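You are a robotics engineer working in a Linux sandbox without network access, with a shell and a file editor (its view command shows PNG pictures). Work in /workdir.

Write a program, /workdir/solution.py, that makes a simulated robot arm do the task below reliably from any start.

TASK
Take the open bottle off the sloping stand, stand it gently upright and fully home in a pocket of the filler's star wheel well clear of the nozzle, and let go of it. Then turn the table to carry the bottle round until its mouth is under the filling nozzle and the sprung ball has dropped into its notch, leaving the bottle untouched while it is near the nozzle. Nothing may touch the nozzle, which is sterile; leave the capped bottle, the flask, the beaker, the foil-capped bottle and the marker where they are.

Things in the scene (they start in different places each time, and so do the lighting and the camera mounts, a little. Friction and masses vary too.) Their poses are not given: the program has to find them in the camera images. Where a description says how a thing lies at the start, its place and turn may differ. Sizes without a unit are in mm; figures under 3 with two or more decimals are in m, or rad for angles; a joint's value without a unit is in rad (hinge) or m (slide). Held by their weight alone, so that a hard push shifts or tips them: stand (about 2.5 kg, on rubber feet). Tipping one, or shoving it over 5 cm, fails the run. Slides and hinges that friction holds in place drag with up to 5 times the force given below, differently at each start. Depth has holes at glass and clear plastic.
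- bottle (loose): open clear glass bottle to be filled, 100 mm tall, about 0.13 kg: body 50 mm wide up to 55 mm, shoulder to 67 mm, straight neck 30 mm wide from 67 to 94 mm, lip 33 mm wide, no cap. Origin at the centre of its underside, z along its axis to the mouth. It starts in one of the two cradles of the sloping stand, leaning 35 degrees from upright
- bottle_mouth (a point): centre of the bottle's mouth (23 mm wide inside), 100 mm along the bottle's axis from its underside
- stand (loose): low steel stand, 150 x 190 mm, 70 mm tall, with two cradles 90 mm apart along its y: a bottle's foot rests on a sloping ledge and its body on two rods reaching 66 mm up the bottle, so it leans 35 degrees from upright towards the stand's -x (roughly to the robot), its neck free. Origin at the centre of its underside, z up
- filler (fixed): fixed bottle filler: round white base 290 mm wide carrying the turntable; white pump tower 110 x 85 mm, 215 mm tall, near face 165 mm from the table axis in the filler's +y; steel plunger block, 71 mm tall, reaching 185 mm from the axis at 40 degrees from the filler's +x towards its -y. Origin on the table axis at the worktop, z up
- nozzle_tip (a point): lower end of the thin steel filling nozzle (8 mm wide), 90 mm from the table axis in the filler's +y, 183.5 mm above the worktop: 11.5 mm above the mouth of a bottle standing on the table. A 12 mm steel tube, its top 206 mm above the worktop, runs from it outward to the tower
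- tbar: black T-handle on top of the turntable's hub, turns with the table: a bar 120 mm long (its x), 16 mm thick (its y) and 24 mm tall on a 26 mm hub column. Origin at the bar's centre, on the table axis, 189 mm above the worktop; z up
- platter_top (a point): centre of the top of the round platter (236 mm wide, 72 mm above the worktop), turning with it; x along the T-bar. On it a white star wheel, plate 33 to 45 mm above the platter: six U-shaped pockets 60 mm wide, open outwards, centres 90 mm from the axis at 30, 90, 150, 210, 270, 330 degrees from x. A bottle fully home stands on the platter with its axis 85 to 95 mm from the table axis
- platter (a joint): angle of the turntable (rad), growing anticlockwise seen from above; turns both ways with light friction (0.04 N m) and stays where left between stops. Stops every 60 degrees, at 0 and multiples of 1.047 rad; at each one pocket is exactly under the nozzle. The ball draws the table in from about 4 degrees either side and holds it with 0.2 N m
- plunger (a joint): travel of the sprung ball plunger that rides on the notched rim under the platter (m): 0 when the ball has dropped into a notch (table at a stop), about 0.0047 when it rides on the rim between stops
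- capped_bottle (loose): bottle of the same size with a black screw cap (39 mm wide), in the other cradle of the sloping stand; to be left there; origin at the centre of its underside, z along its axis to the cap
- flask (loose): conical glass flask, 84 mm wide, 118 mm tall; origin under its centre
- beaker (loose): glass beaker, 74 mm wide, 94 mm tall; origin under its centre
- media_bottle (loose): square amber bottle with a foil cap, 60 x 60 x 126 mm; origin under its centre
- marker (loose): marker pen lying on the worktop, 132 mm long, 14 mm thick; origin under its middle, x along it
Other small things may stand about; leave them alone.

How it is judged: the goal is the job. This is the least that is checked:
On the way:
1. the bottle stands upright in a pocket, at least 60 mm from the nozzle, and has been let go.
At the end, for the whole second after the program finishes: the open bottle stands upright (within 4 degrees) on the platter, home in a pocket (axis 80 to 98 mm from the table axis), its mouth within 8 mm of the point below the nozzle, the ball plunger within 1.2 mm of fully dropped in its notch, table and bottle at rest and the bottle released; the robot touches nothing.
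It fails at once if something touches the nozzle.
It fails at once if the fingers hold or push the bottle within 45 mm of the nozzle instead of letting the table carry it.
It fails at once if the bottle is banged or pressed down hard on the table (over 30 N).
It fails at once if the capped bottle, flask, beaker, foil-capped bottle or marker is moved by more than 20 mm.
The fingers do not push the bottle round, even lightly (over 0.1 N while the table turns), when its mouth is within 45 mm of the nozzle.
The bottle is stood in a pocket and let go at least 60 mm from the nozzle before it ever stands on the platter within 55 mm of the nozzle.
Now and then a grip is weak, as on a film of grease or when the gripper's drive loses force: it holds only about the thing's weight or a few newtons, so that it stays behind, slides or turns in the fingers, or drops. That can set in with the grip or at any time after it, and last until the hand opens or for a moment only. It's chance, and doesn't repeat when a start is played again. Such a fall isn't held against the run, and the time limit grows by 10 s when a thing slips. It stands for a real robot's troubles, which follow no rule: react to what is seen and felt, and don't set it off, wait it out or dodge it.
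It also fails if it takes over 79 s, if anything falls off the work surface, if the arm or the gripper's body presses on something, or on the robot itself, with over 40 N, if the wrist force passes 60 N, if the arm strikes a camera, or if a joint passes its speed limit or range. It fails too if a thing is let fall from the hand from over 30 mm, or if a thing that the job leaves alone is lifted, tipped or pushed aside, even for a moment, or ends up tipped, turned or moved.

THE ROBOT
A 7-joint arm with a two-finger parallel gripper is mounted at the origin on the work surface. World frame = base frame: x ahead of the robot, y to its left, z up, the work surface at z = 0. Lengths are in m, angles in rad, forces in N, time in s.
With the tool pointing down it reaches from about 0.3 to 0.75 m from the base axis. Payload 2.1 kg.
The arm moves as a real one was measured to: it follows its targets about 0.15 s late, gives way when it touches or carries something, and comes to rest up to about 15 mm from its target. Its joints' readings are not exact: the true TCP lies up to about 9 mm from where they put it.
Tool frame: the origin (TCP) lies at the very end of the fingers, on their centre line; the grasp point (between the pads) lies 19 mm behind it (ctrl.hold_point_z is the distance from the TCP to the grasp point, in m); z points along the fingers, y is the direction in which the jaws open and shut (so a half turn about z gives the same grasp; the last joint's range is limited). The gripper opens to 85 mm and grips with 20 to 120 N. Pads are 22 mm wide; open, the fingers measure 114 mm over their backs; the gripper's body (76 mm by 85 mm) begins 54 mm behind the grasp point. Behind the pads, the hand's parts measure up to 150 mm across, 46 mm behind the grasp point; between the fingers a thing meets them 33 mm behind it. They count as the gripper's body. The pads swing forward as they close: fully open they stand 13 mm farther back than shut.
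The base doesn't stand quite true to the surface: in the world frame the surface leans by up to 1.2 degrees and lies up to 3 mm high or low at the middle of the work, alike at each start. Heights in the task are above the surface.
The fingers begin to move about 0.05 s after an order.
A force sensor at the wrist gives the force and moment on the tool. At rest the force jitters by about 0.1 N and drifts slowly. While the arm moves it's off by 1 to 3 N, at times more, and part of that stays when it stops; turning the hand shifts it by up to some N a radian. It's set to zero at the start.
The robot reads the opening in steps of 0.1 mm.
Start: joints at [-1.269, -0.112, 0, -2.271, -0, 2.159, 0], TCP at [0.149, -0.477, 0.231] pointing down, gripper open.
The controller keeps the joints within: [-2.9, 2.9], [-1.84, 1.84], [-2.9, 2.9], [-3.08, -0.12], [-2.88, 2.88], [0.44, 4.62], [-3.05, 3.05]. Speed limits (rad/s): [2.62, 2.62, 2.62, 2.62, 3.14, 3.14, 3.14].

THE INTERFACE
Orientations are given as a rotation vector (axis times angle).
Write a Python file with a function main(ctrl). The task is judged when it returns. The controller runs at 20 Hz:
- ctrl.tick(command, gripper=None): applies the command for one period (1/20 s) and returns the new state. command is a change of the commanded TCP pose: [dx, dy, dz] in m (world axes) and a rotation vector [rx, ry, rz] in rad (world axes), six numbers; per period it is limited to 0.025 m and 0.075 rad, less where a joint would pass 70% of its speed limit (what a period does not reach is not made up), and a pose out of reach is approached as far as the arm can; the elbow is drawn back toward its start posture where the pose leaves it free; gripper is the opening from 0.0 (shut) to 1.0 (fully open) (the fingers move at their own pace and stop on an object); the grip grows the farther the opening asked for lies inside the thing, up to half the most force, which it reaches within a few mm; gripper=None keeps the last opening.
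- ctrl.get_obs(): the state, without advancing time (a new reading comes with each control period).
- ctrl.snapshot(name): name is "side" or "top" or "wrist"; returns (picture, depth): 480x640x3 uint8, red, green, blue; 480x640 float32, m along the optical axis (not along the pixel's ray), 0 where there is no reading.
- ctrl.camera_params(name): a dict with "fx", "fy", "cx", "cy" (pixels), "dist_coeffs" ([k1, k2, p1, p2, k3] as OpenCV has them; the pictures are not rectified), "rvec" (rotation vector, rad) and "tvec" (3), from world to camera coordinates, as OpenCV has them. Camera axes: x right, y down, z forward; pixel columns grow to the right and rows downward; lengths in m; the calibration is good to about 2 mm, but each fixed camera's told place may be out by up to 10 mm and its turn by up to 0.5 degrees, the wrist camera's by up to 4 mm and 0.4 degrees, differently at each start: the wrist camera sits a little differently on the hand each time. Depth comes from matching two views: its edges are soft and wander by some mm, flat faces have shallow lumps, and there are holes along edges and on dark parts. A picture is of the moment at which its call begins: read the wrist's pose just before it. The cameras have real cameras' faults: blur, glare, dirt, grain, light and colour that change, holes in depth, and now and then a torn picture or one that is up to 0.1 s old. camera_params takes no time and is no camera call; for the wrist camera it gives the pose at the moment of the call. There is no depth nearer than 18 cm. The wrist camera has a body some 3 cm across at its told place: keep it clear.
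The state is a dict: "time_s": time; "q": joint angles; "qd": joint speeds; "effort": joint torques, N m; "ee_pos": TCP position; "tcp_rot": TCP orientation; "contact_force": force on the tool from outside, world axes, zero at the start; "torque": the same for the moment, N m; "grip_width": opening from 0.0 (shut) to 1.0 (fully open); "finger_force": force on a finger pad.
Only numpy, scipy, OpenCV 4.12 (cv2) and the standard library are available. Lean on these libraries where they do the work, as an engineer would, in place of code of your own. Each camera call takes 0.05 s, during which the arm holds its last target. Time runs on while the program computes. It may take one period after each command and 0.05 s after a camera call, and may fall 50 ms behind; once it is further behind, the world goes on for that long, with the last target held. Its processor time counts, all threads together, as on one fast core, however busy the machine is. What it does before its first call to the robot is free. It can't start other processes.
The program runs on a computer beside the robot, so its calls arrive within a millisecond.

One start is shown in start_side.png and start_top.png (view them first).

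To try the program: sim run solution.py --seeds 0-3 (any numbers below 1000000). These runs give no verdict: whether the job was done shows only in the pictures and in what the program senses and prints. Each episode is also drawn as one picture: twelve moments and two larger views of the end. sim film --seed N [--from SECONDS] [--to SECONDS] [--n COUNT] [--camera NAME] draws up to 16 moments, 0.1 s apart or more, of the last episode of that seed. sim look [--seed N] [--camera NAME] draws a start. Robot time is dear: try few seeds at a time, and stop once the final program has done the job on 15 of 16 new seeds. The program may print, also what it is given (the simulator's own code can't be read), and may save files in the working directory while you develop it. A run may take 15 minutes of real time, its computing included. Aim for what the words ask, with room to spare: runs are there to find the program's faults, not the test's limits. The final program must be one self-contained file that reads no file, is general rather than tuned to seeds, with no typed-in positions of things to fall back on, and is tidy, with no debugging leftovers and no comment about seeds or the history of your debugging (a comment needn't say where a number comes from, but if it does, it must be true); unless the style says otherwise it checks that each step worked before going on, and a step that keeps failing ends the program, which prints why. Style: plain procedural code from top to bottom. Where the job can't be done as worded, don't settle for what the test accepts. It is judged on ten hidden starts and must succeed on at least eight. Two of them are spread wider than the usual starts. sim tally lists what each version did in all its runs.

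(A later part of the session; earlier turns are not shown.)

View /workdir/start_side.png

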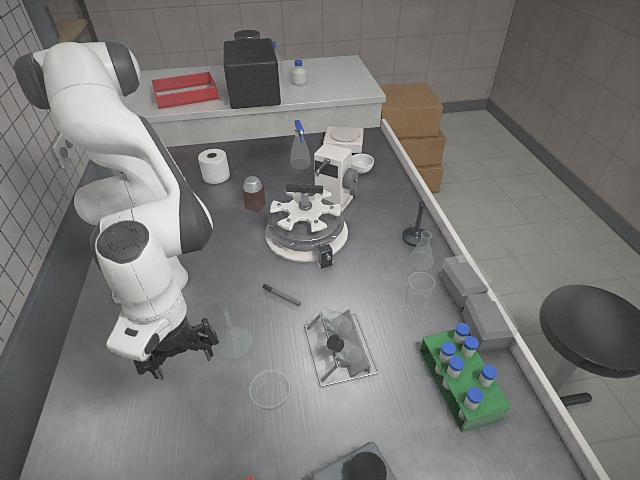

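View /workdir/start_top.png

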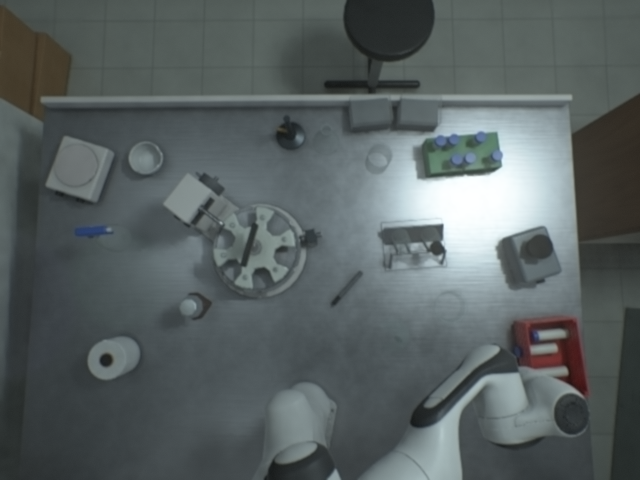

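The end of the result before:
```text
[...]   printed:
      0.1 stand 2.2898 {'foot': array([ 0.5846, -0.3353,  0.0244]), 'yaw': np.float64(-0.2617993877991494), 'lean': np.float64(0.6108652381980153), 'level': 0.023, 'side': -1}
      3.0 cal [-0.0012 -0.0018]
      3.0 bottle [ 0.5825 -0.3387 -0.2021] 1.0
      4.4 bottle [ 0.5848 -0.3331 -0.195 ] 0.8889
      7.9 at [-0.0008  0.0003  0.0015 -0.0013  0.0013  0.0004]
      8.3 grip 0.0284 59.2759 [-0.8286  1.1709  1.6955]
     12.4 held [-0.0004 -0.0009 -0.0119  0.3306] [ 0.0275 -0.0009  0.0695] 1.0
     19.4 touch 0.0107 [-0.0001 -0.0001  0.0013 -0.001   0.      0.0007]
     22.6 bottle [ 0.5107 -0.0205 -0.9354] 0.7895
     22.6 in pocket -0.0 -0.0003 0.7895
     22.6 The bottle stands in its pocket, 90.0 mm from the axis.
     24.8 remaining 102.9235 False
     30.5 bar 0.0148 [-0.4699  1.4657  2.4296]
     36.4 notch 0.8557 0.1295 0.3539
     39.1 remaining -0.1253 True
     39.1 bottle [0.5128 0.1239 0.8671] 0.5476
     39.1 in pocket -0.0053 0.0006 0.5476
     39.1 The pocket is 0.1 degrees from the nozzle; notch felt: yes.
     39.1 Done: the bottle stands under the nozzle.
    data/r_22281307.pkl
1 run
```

```bash
cd /workdir; grep -v '#DBG' work.py > solution.py; grep -n 'DBG\|seed\|pickle\|open(' solution.py; awk 'length>120' solution.py; python3 -m pyflakes solution.py 2>/dev/null; md5sum solution.py; sim run solution.py --seeds 100-107 | grep -v printed
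```

```text
636:def make_sure_it_is_open(view, bottle):
696:        bottle = make_sure_it_is_open(view, bottle)
ba59ca58de34bbb9579aa1a092914880  solution.py
seed 100: ran (42.55 s, 0.3 s of it while the program computed)
  peaks (forces smoothed over 0.04 s; joint_speed as a share of its limit): {'wrist_N': 8.61, 'joint_speed': 0.48}
    The bottle stands in its pocket, 90.4 mm from the axis.
    The pocket is 0.1 degrees from the nozzle; notch felt: yes.
    Done: the bottle stands under the nozzle.
seed 101: ran (43.87 s, 0.32 s of it while the program computed)
  peaks (forces smoothed over 0.04 s; joint_speed as a share of its limit): {'wrist_N': 8.22, 'joint_speed': 0.67}
    The bottle stands in its pocket, 90.2 mm from the axis.
    The pocket is 0.1 degrees from the nozzle; notch felt: yes.
    Done: the bottle stands under the nozzle.
seed 102: ran (45.85 s, 0.25 s of it while the program computed)
  peaks (forces smoothed over 0.04 s; joint_speed as a share of its limit): {'wrist_N': 9.48, 'joint_speed': 0.71}
    The bottle stands in its pocket, 91.4 mm from the axis.
    The pocket is 0.4 degrees from the nozzle; notch felt: yes.
    Done: the bottle stands under the nozzle.
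seed 103: ran (39.78 s, 0.23 s of it while the program computed)
  peaks (forces smoothed over 0.04 s; joint_speed as a share of its limit): {'wrist_N': 9.33, 'joint_speed': 0.5}
    The bottle stands in its pocket, 89.4 mm from the axis.
    The pocket is 0.1 degrees from the nozzle; notch felt: yes.
    Done: the bottle stands under the nozzle.
seed 104: ran (44.1 s, 0.6 s of it while the program computed)
  peaks (forces smoothed over 0.04 s; joint_speed as a share of its limit): {'wrist_N': 6.88, 'joint_speed': 0.54}
    The bottle stands in its pocket, 90.1 mm from the axis.
    The pocket is 0.1 degrees from the nozzle; notch felt: yes.
    Done: the bottle stands under the nozzle.
seed 105: ran (44.44 s, 0.44 s of it while the program computed)
  peaks (forces smoothed over 0.04 s; joint_speed as a share of its limit): {'wrist_N': 10.76, 'joint_speed': 0.68}
    The bottle stands in its pocket, 89.6 mm from the axis.
    The pocket is 0.2 degrees from the nozzle; notch felt: yes.
    Done: the bottle stands under the nozzle.
seed 106: ran (42.43 s, 0.28 s of it while the program computed)
  peaks (forces smoothed over 0.04 s; joint_speed as a share of its limit): {'wrist_N': 9.56, 'joint_speed': 0.67}
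    The bottle stands in its pocket, 91.1 mm from the axis.
    The pocket is 0.0 degrees from the nozzle; notch felt: yes.
    Done: the bottle stands under the nozzle.
seed 107: ran (41.92 s, 0.32 s of it while the program computed)
  peaks (forces smoothed over 0.04 s; joint_speed as a share of its limit): {'wrist_N': 10.48, 'joint_speed': 0.55}
    The bottle stands in its pocket, 91.5 mm from the axis.
    The pocket is 0.2 degrees from the nozzle; notch felt: yes.
    Done: the bottle stands under the nozzle.
seed 100 drawn, picture: /workdir/pics/film_51_100.png
seed 101 drawn, picture: /workdir/pics/film_51_101.png
seed 102 drawn, picture: /workdir/pics/film_51_102.png
seed 103 drawn, picture: /workdir/pics/film_51_103.png
seed 104 drawn, picture: /workdir/pics/film_51_104.png
seed 105 drawn, picture: /workdir/pics/film_51_105.png
seed 106 drawn, picture: /workdir/pics/film_51_106.png
seed 107 drawn, picture: /workdir/pics/film_51_107.png
8 run
```

```bash
cd /workdir; sim run solution.py --seeds 108-115 | grep -v -e printed -e drawn; python3 - <<'E'
import cv2,glob,numpy as np
T=[]
for s in range(100,116):
    I=cv2.imread(glob.glob(f'pics/film_*_{s}.png')[0])[675:1125];w=I[60:380,120:480].copy();cv2.putText(w,str(s),(5,22),0,.7,(0,255,255),2)
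    T.append(cv2.resize(w,None,fx=1.3,fy=1.3))
cv2.imwrite('m.png',np.vstack([np.hstack(T[i:i+4]) for i in range(0,16,4)]))
E
```

View /workdir/m.png

View /workdir/pics/film_51_102.png

```text
seed 108: ran (41.96 s, 0.36 s of it while the program computed)
  peaks (forces smoothed over 0.04 s; joint_speed as a share of its limit): {'wrist_N': 9.75, 'joint_speed': 0.5}
    The bottle stands in its pocket, 89.1 mm from the axis.
    The pocket is 0.1 degrees from the nozzle; notch felt: yes.
    Done: the bottle stands under the nozzle.
seed 109: ran (43.19 s, 0.29 s of it while the program computed)
  peaks (forces smoothed over 0.04 s; joint_speed as a share of its limit): {'wrist_N': 9.23, 'joint_speed': 0.49}
    The grip gave way during the carry: measuring how the bottle now sits.
    The bottle stands in its pocket, 92.1 mm from the axis.
    The pocket is 0.1 degrees from the nozzle; notch felt: yes.
    Done: the bottle stands under the nozzle.
seed 110: ran (42.27 s, 0.27 s of it while the program computed)
  peaks (forces smoothed over 0.04 s; joint_speed as a share of its limit): {'wrist_N': 8.68, 'joint_speed': 0.65}
    The bottle stands in its pocket, 90.3 mm from the axis.
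    The pocket is 0.0 degrees from the nozzle; notch felt: yes.
    Done: the bottle stands under the nozzle.
seed 111: ran (41.25 s, 0.3 s of it while the program computed)
  peaks (forces smoothed over 0.04 s; joint_speed as a share of its limit): {'wrist_N': 11.32, 'joint_speed': 0.48}
    The bottle stands in its pocket, 90.7 mm from the axis.
    The pocket is 0.2 degrees from the nozzle; notch felt: yes.
    Done: the bottle stands under the nozzle.
seed 112: ran (41.37 s, 0.22 s of it while the program computed)
  peaks (forces smoothed over 0.04 s; joint_speed as a share of its limit): {'wrist_N': 8.12, 'joint_speed': 0.59}
    The bottle stands in its pocket, 90.1 mm from the axis.
    The pocket is 0.2 degrees from the nozzle; notch felt: yes.
    Done: the bottle stands under the nozzle.
seed 113: ran (43.48 s, 0.28 s of it while the program computed)
  peaks (forces smoothed over 0.04 s; joint_speed as a share of its limit): {'wrist_N': 6.67, 'joint_speed': 0.53}
    The bottle stands in its pocket, 90.2 mm from the axis.
    The pocket is 0.0 degrees from the nozzle; notch felt: yes.
    Done: the bottle stands under the nozzle.
seed 114: ran (43.06 s, 0.26 s of it while the program computed)
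  peaks (forces smoothed over 0.04 s; joint_speed as a share of its limit): {'wrist_N': 10.6, 'joint_speed': 0.68}
    The bottle stands in its pocket, 90.7 mm from the axis.
    The pocket is 0.0 degrees from the nozzle; notch felt: yes.
    Done: the bottle stands under the nozzle.
seed 115: ran (41.58 s, 0.23 s of it while the program computed)
  peaks (forces smoothed over 0.04 s; joint_speed as a share of its limit): {'wrist_N': 11.1, 'joint_speed': 0.64}
    The bottle stands in its pocket, 90.8 mm from the axis.
    The pocket is 0.1 degrees from the nozzle; notch felt: yes.
    Done: the bottle stands under the nozzle.
8 run
```

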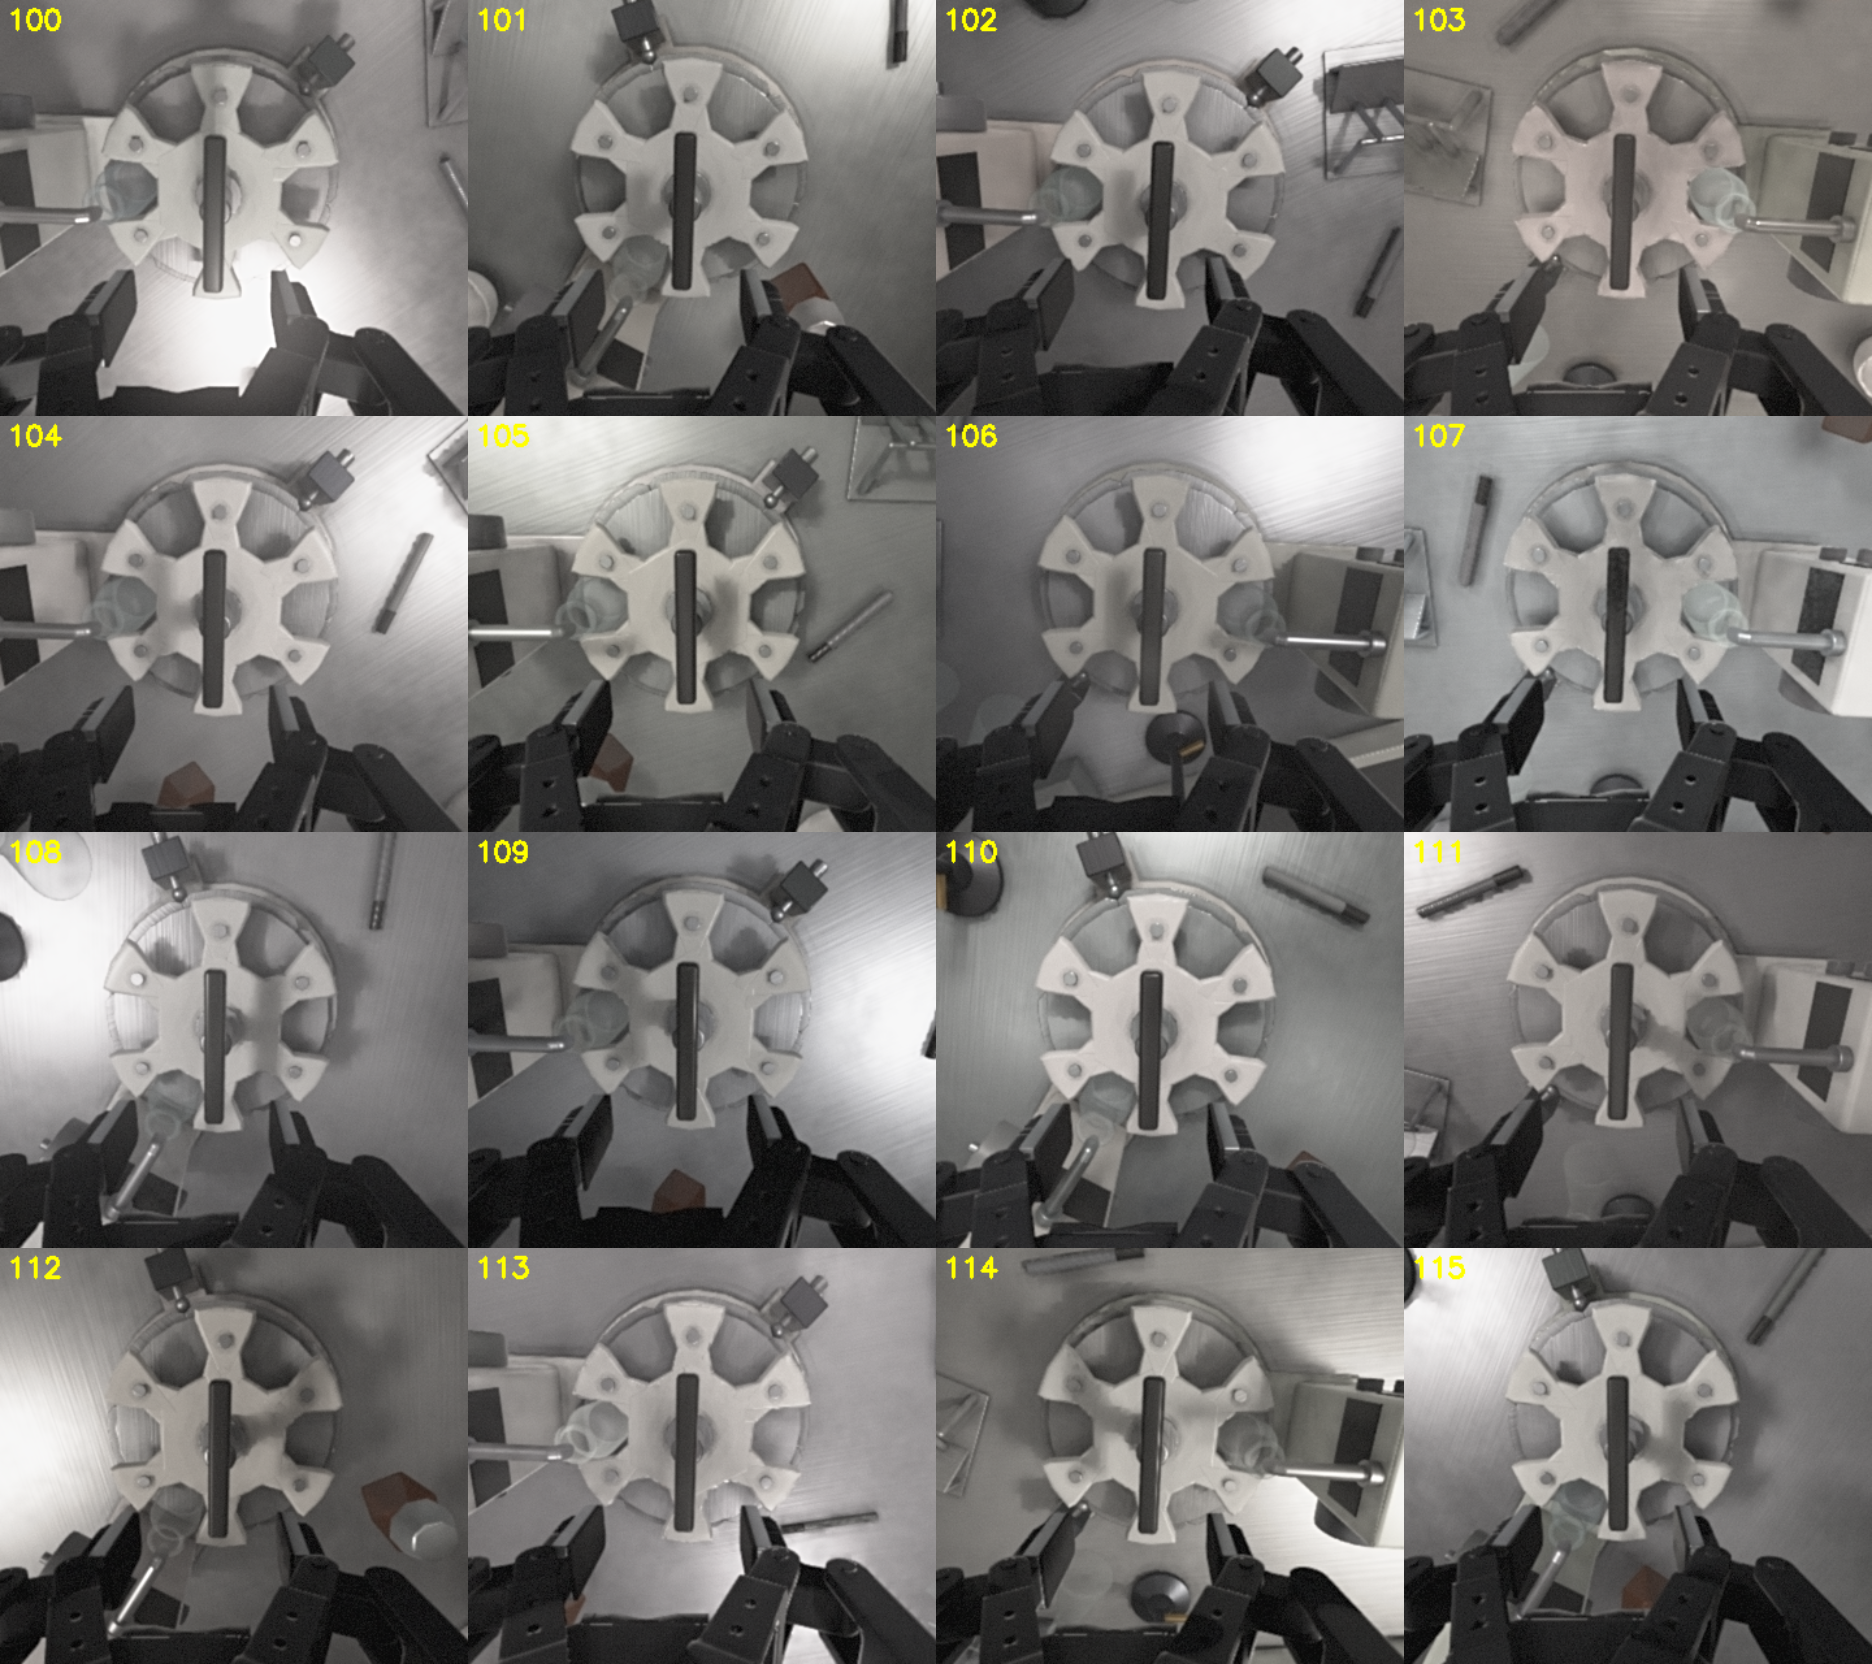

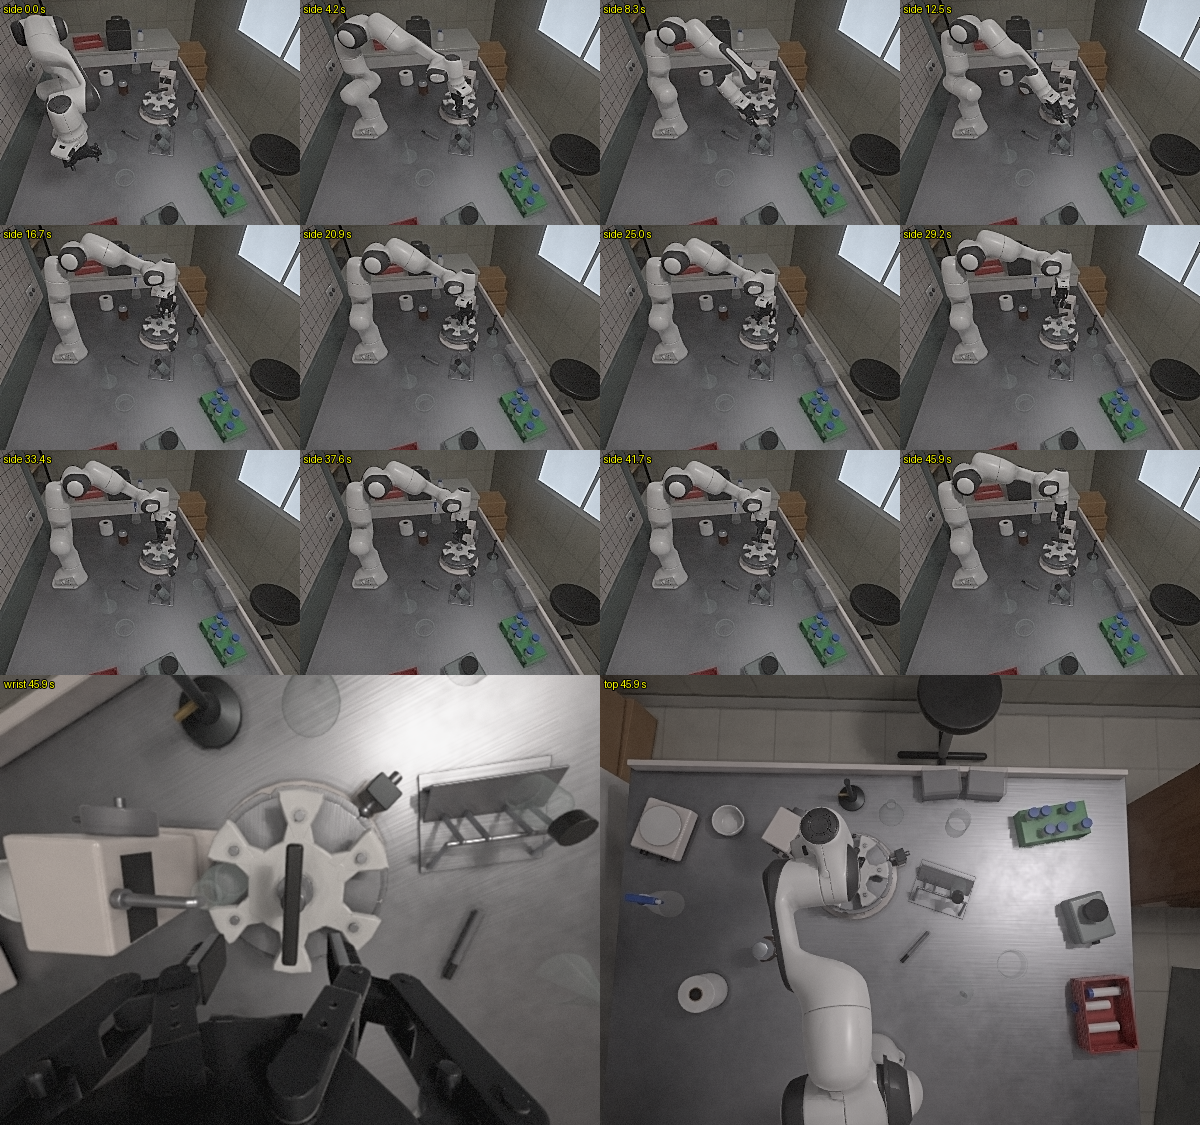

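```bash
cd /workdir; python3 - <<'E'
import cv2,glob,numpy as np
T=[]
for s in range(100,116):
    I=cv2.imread(glob.glob(f'pics/film_*_{s}.png')[0]);a,b=[cv2.GaussianBlur(cv2.cvtColor(x,6),(3,3),0) for x in(I[:225,:300],I[450:675,900:])]
    T.append(cv2.resize(np.dstack([a,a,b])[55:215,80:230],None,fx=3,fy=3,interpolation=cv2.INTER_CUBIC))
cv2.imwrite('m.png',np.vstack([np.hstack(T[i:i+4]) for i in range(0,16,4)]))
E
sim tally | tail -40; md5sum solution.py
```

View /workdir/m.png

```text
versions 1-6: 17 runs
version 7, dev.py: 6 runs, on seeds 20-25; peak wrist force 10 N, highest fall 0 mm, largest shift of a thing to be left alone 0 mm
version 8, dev.py: 1 runs, on seeds 2; peak wrist force 3 N, highest fall 0 mm, largest shift of a thing to be left alone 0 mm
version 9, dev.py: 1 runs, on seeds 11; peak wrist force 10 N, highest fall 0 mm, largest shift of a thing to be left alone 0 mm
version 10, dev.py: 1 runs, on seeds 20; peak wrist force 7 N, highest fall 0 mm, largest shift of a thing to be left alone 0 mm
version 11, dev.py: 1 runs, on seeds 2; peak wrist force 18 N, highest fall 127 mm, largest shift of a thing to be left alone 0 mm
version 12, dev.py: 3 runs, on seeds 2-3,13; peak wrist force 58 N, highest fall 125 mm, largest shift of a thing to be left alone 63 mm
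version 13, dev.py: 8 runs, on seeds 30-37; peak wrist force 11 N, highest fall 0 mm, largest shift of a thing to be left alone 0 mm
version 14, dev.py: 2 runs, on seeds 2-3; peak wrist force 6 N, highest fall 138 mm, largest shift of a thing to be left alone 154 mm
version 15, dev.py: 1 runs, on seeds 2; peak wrist force 3 N, highest fall 138 mm, largest shift of a thing to be left alone 74 mm
version 16, dev.py: 1 runs, on seeds 12; peak wrist force 8 N, highest fall 0 mm, largest shift of a thing to be left alone 0 mm
version 17, dev.py: 1 runs, on seeds 11; peak wrist force 11 N, highest fall 0 mm, largest shift of a thing to be left alone 0 mm
version 18, solution.py as it stands: 16 runs, on seeds 100-115; peak wrist force 11 N, highest fall 0 mm, largest shift of a thing to be left alone 0 mm
ba59ca58de34bbb9579aa1a092914880  solution.py
```

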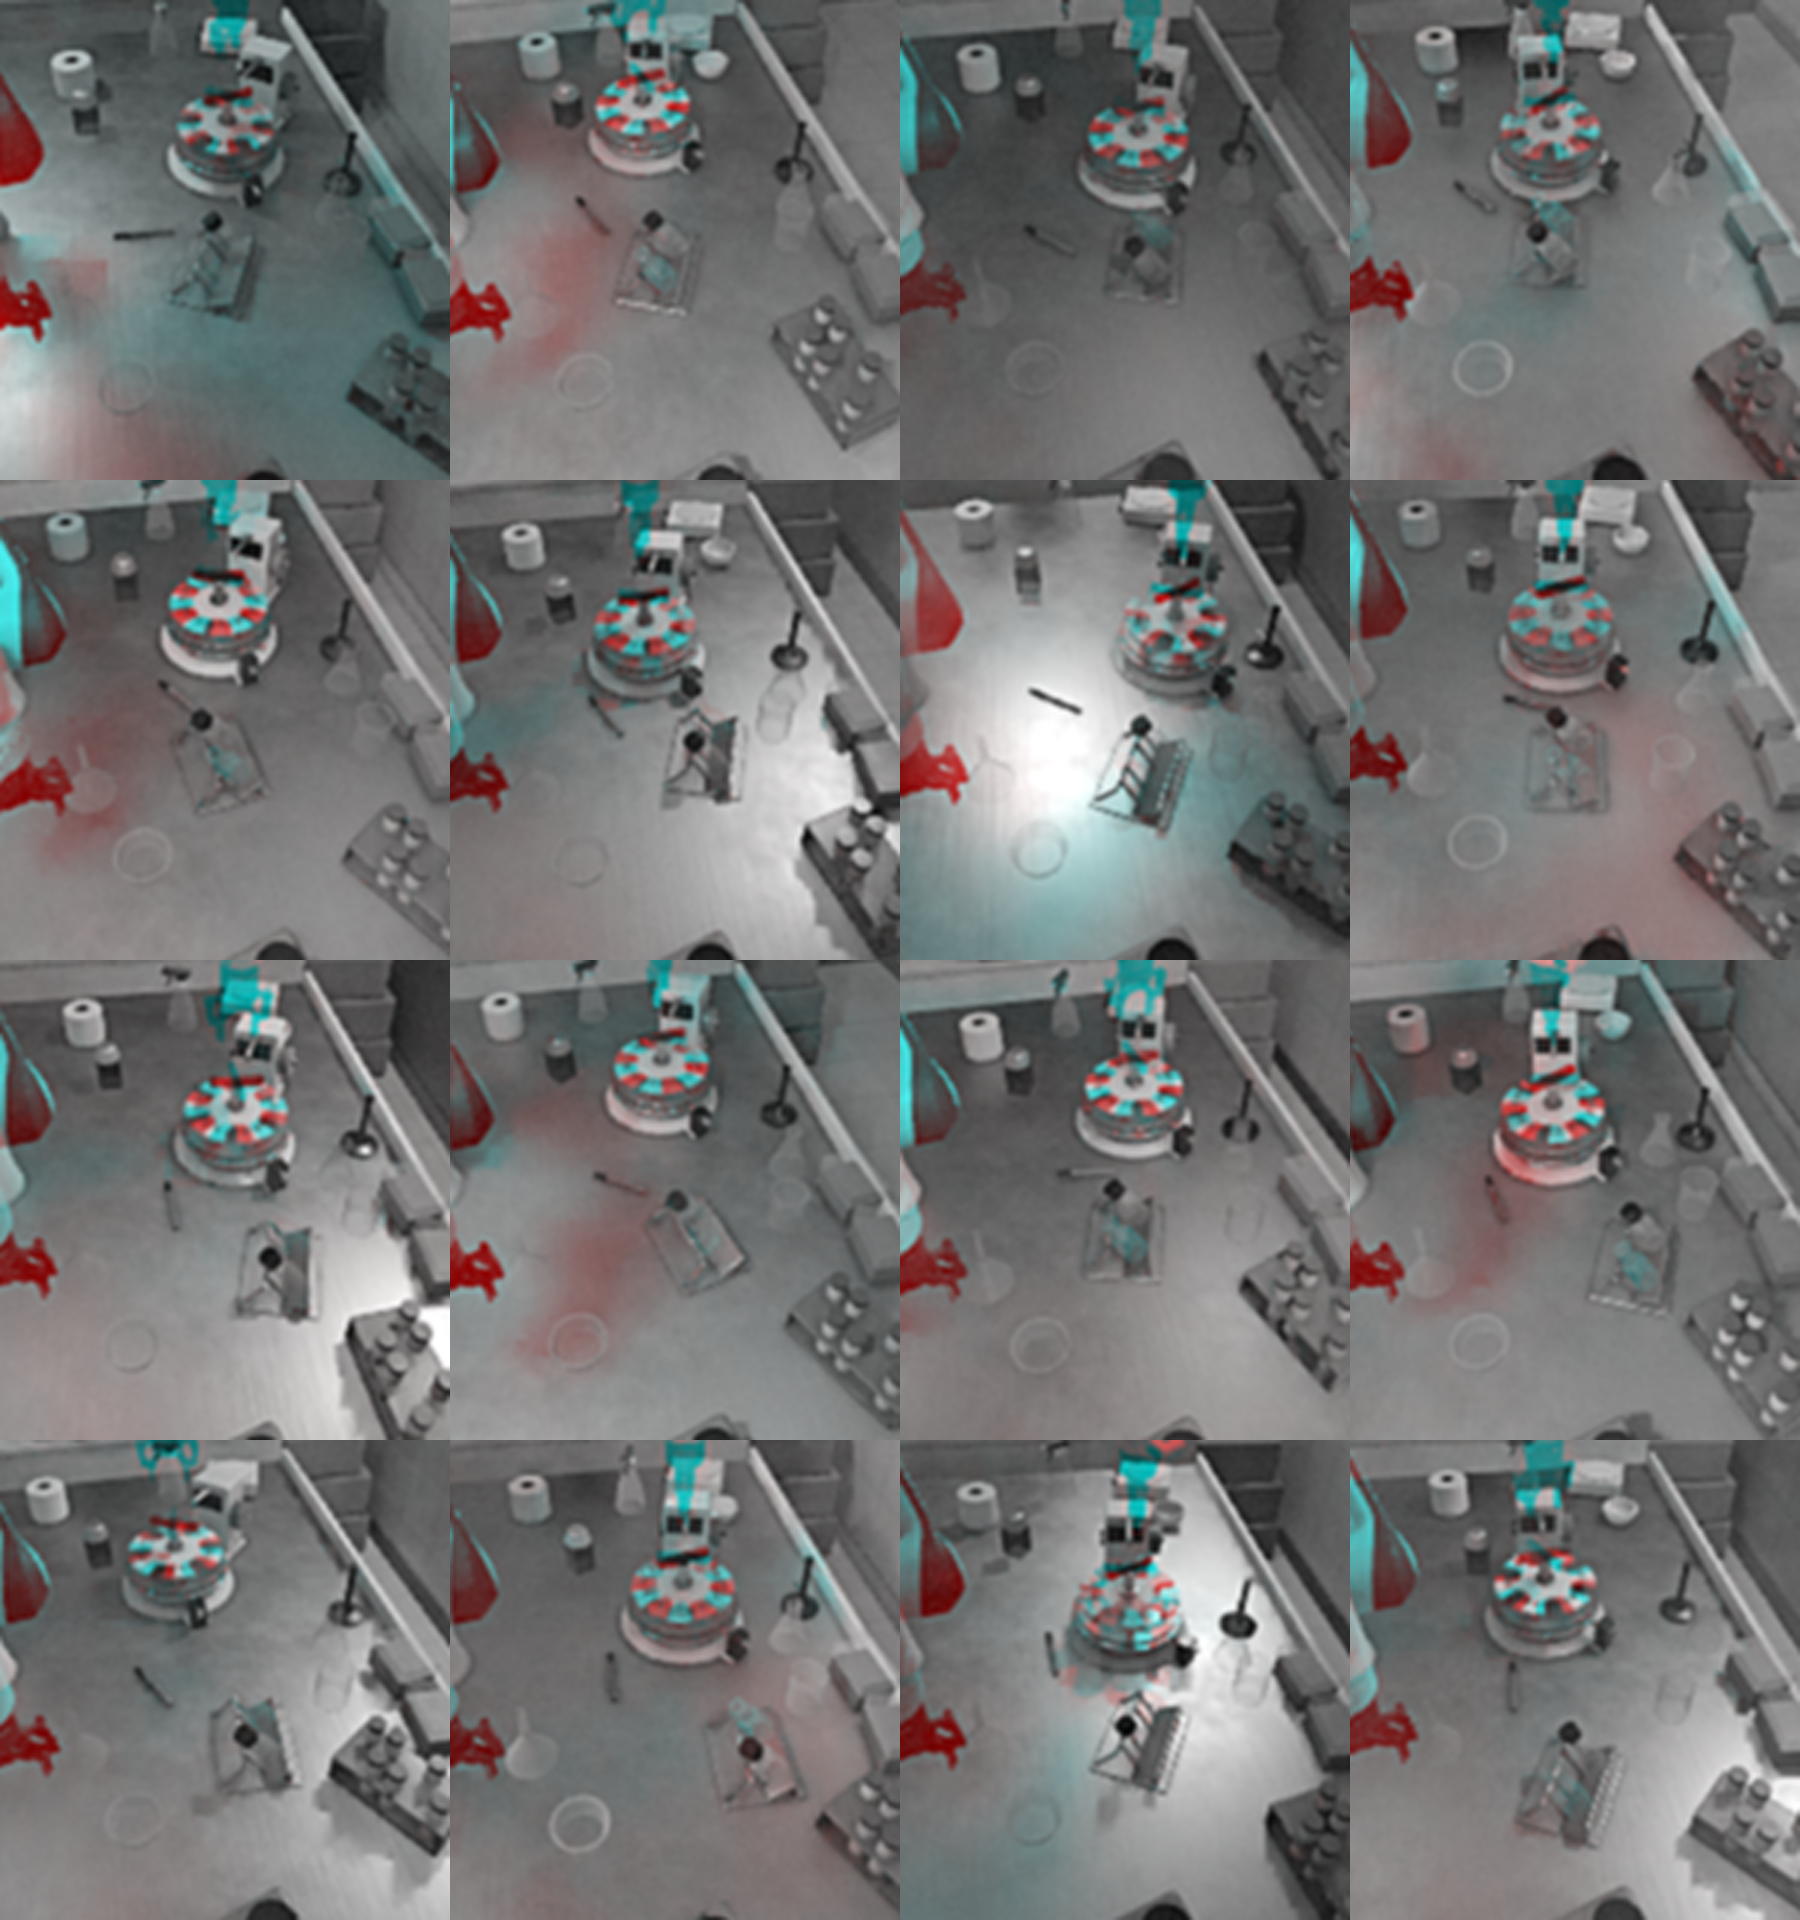

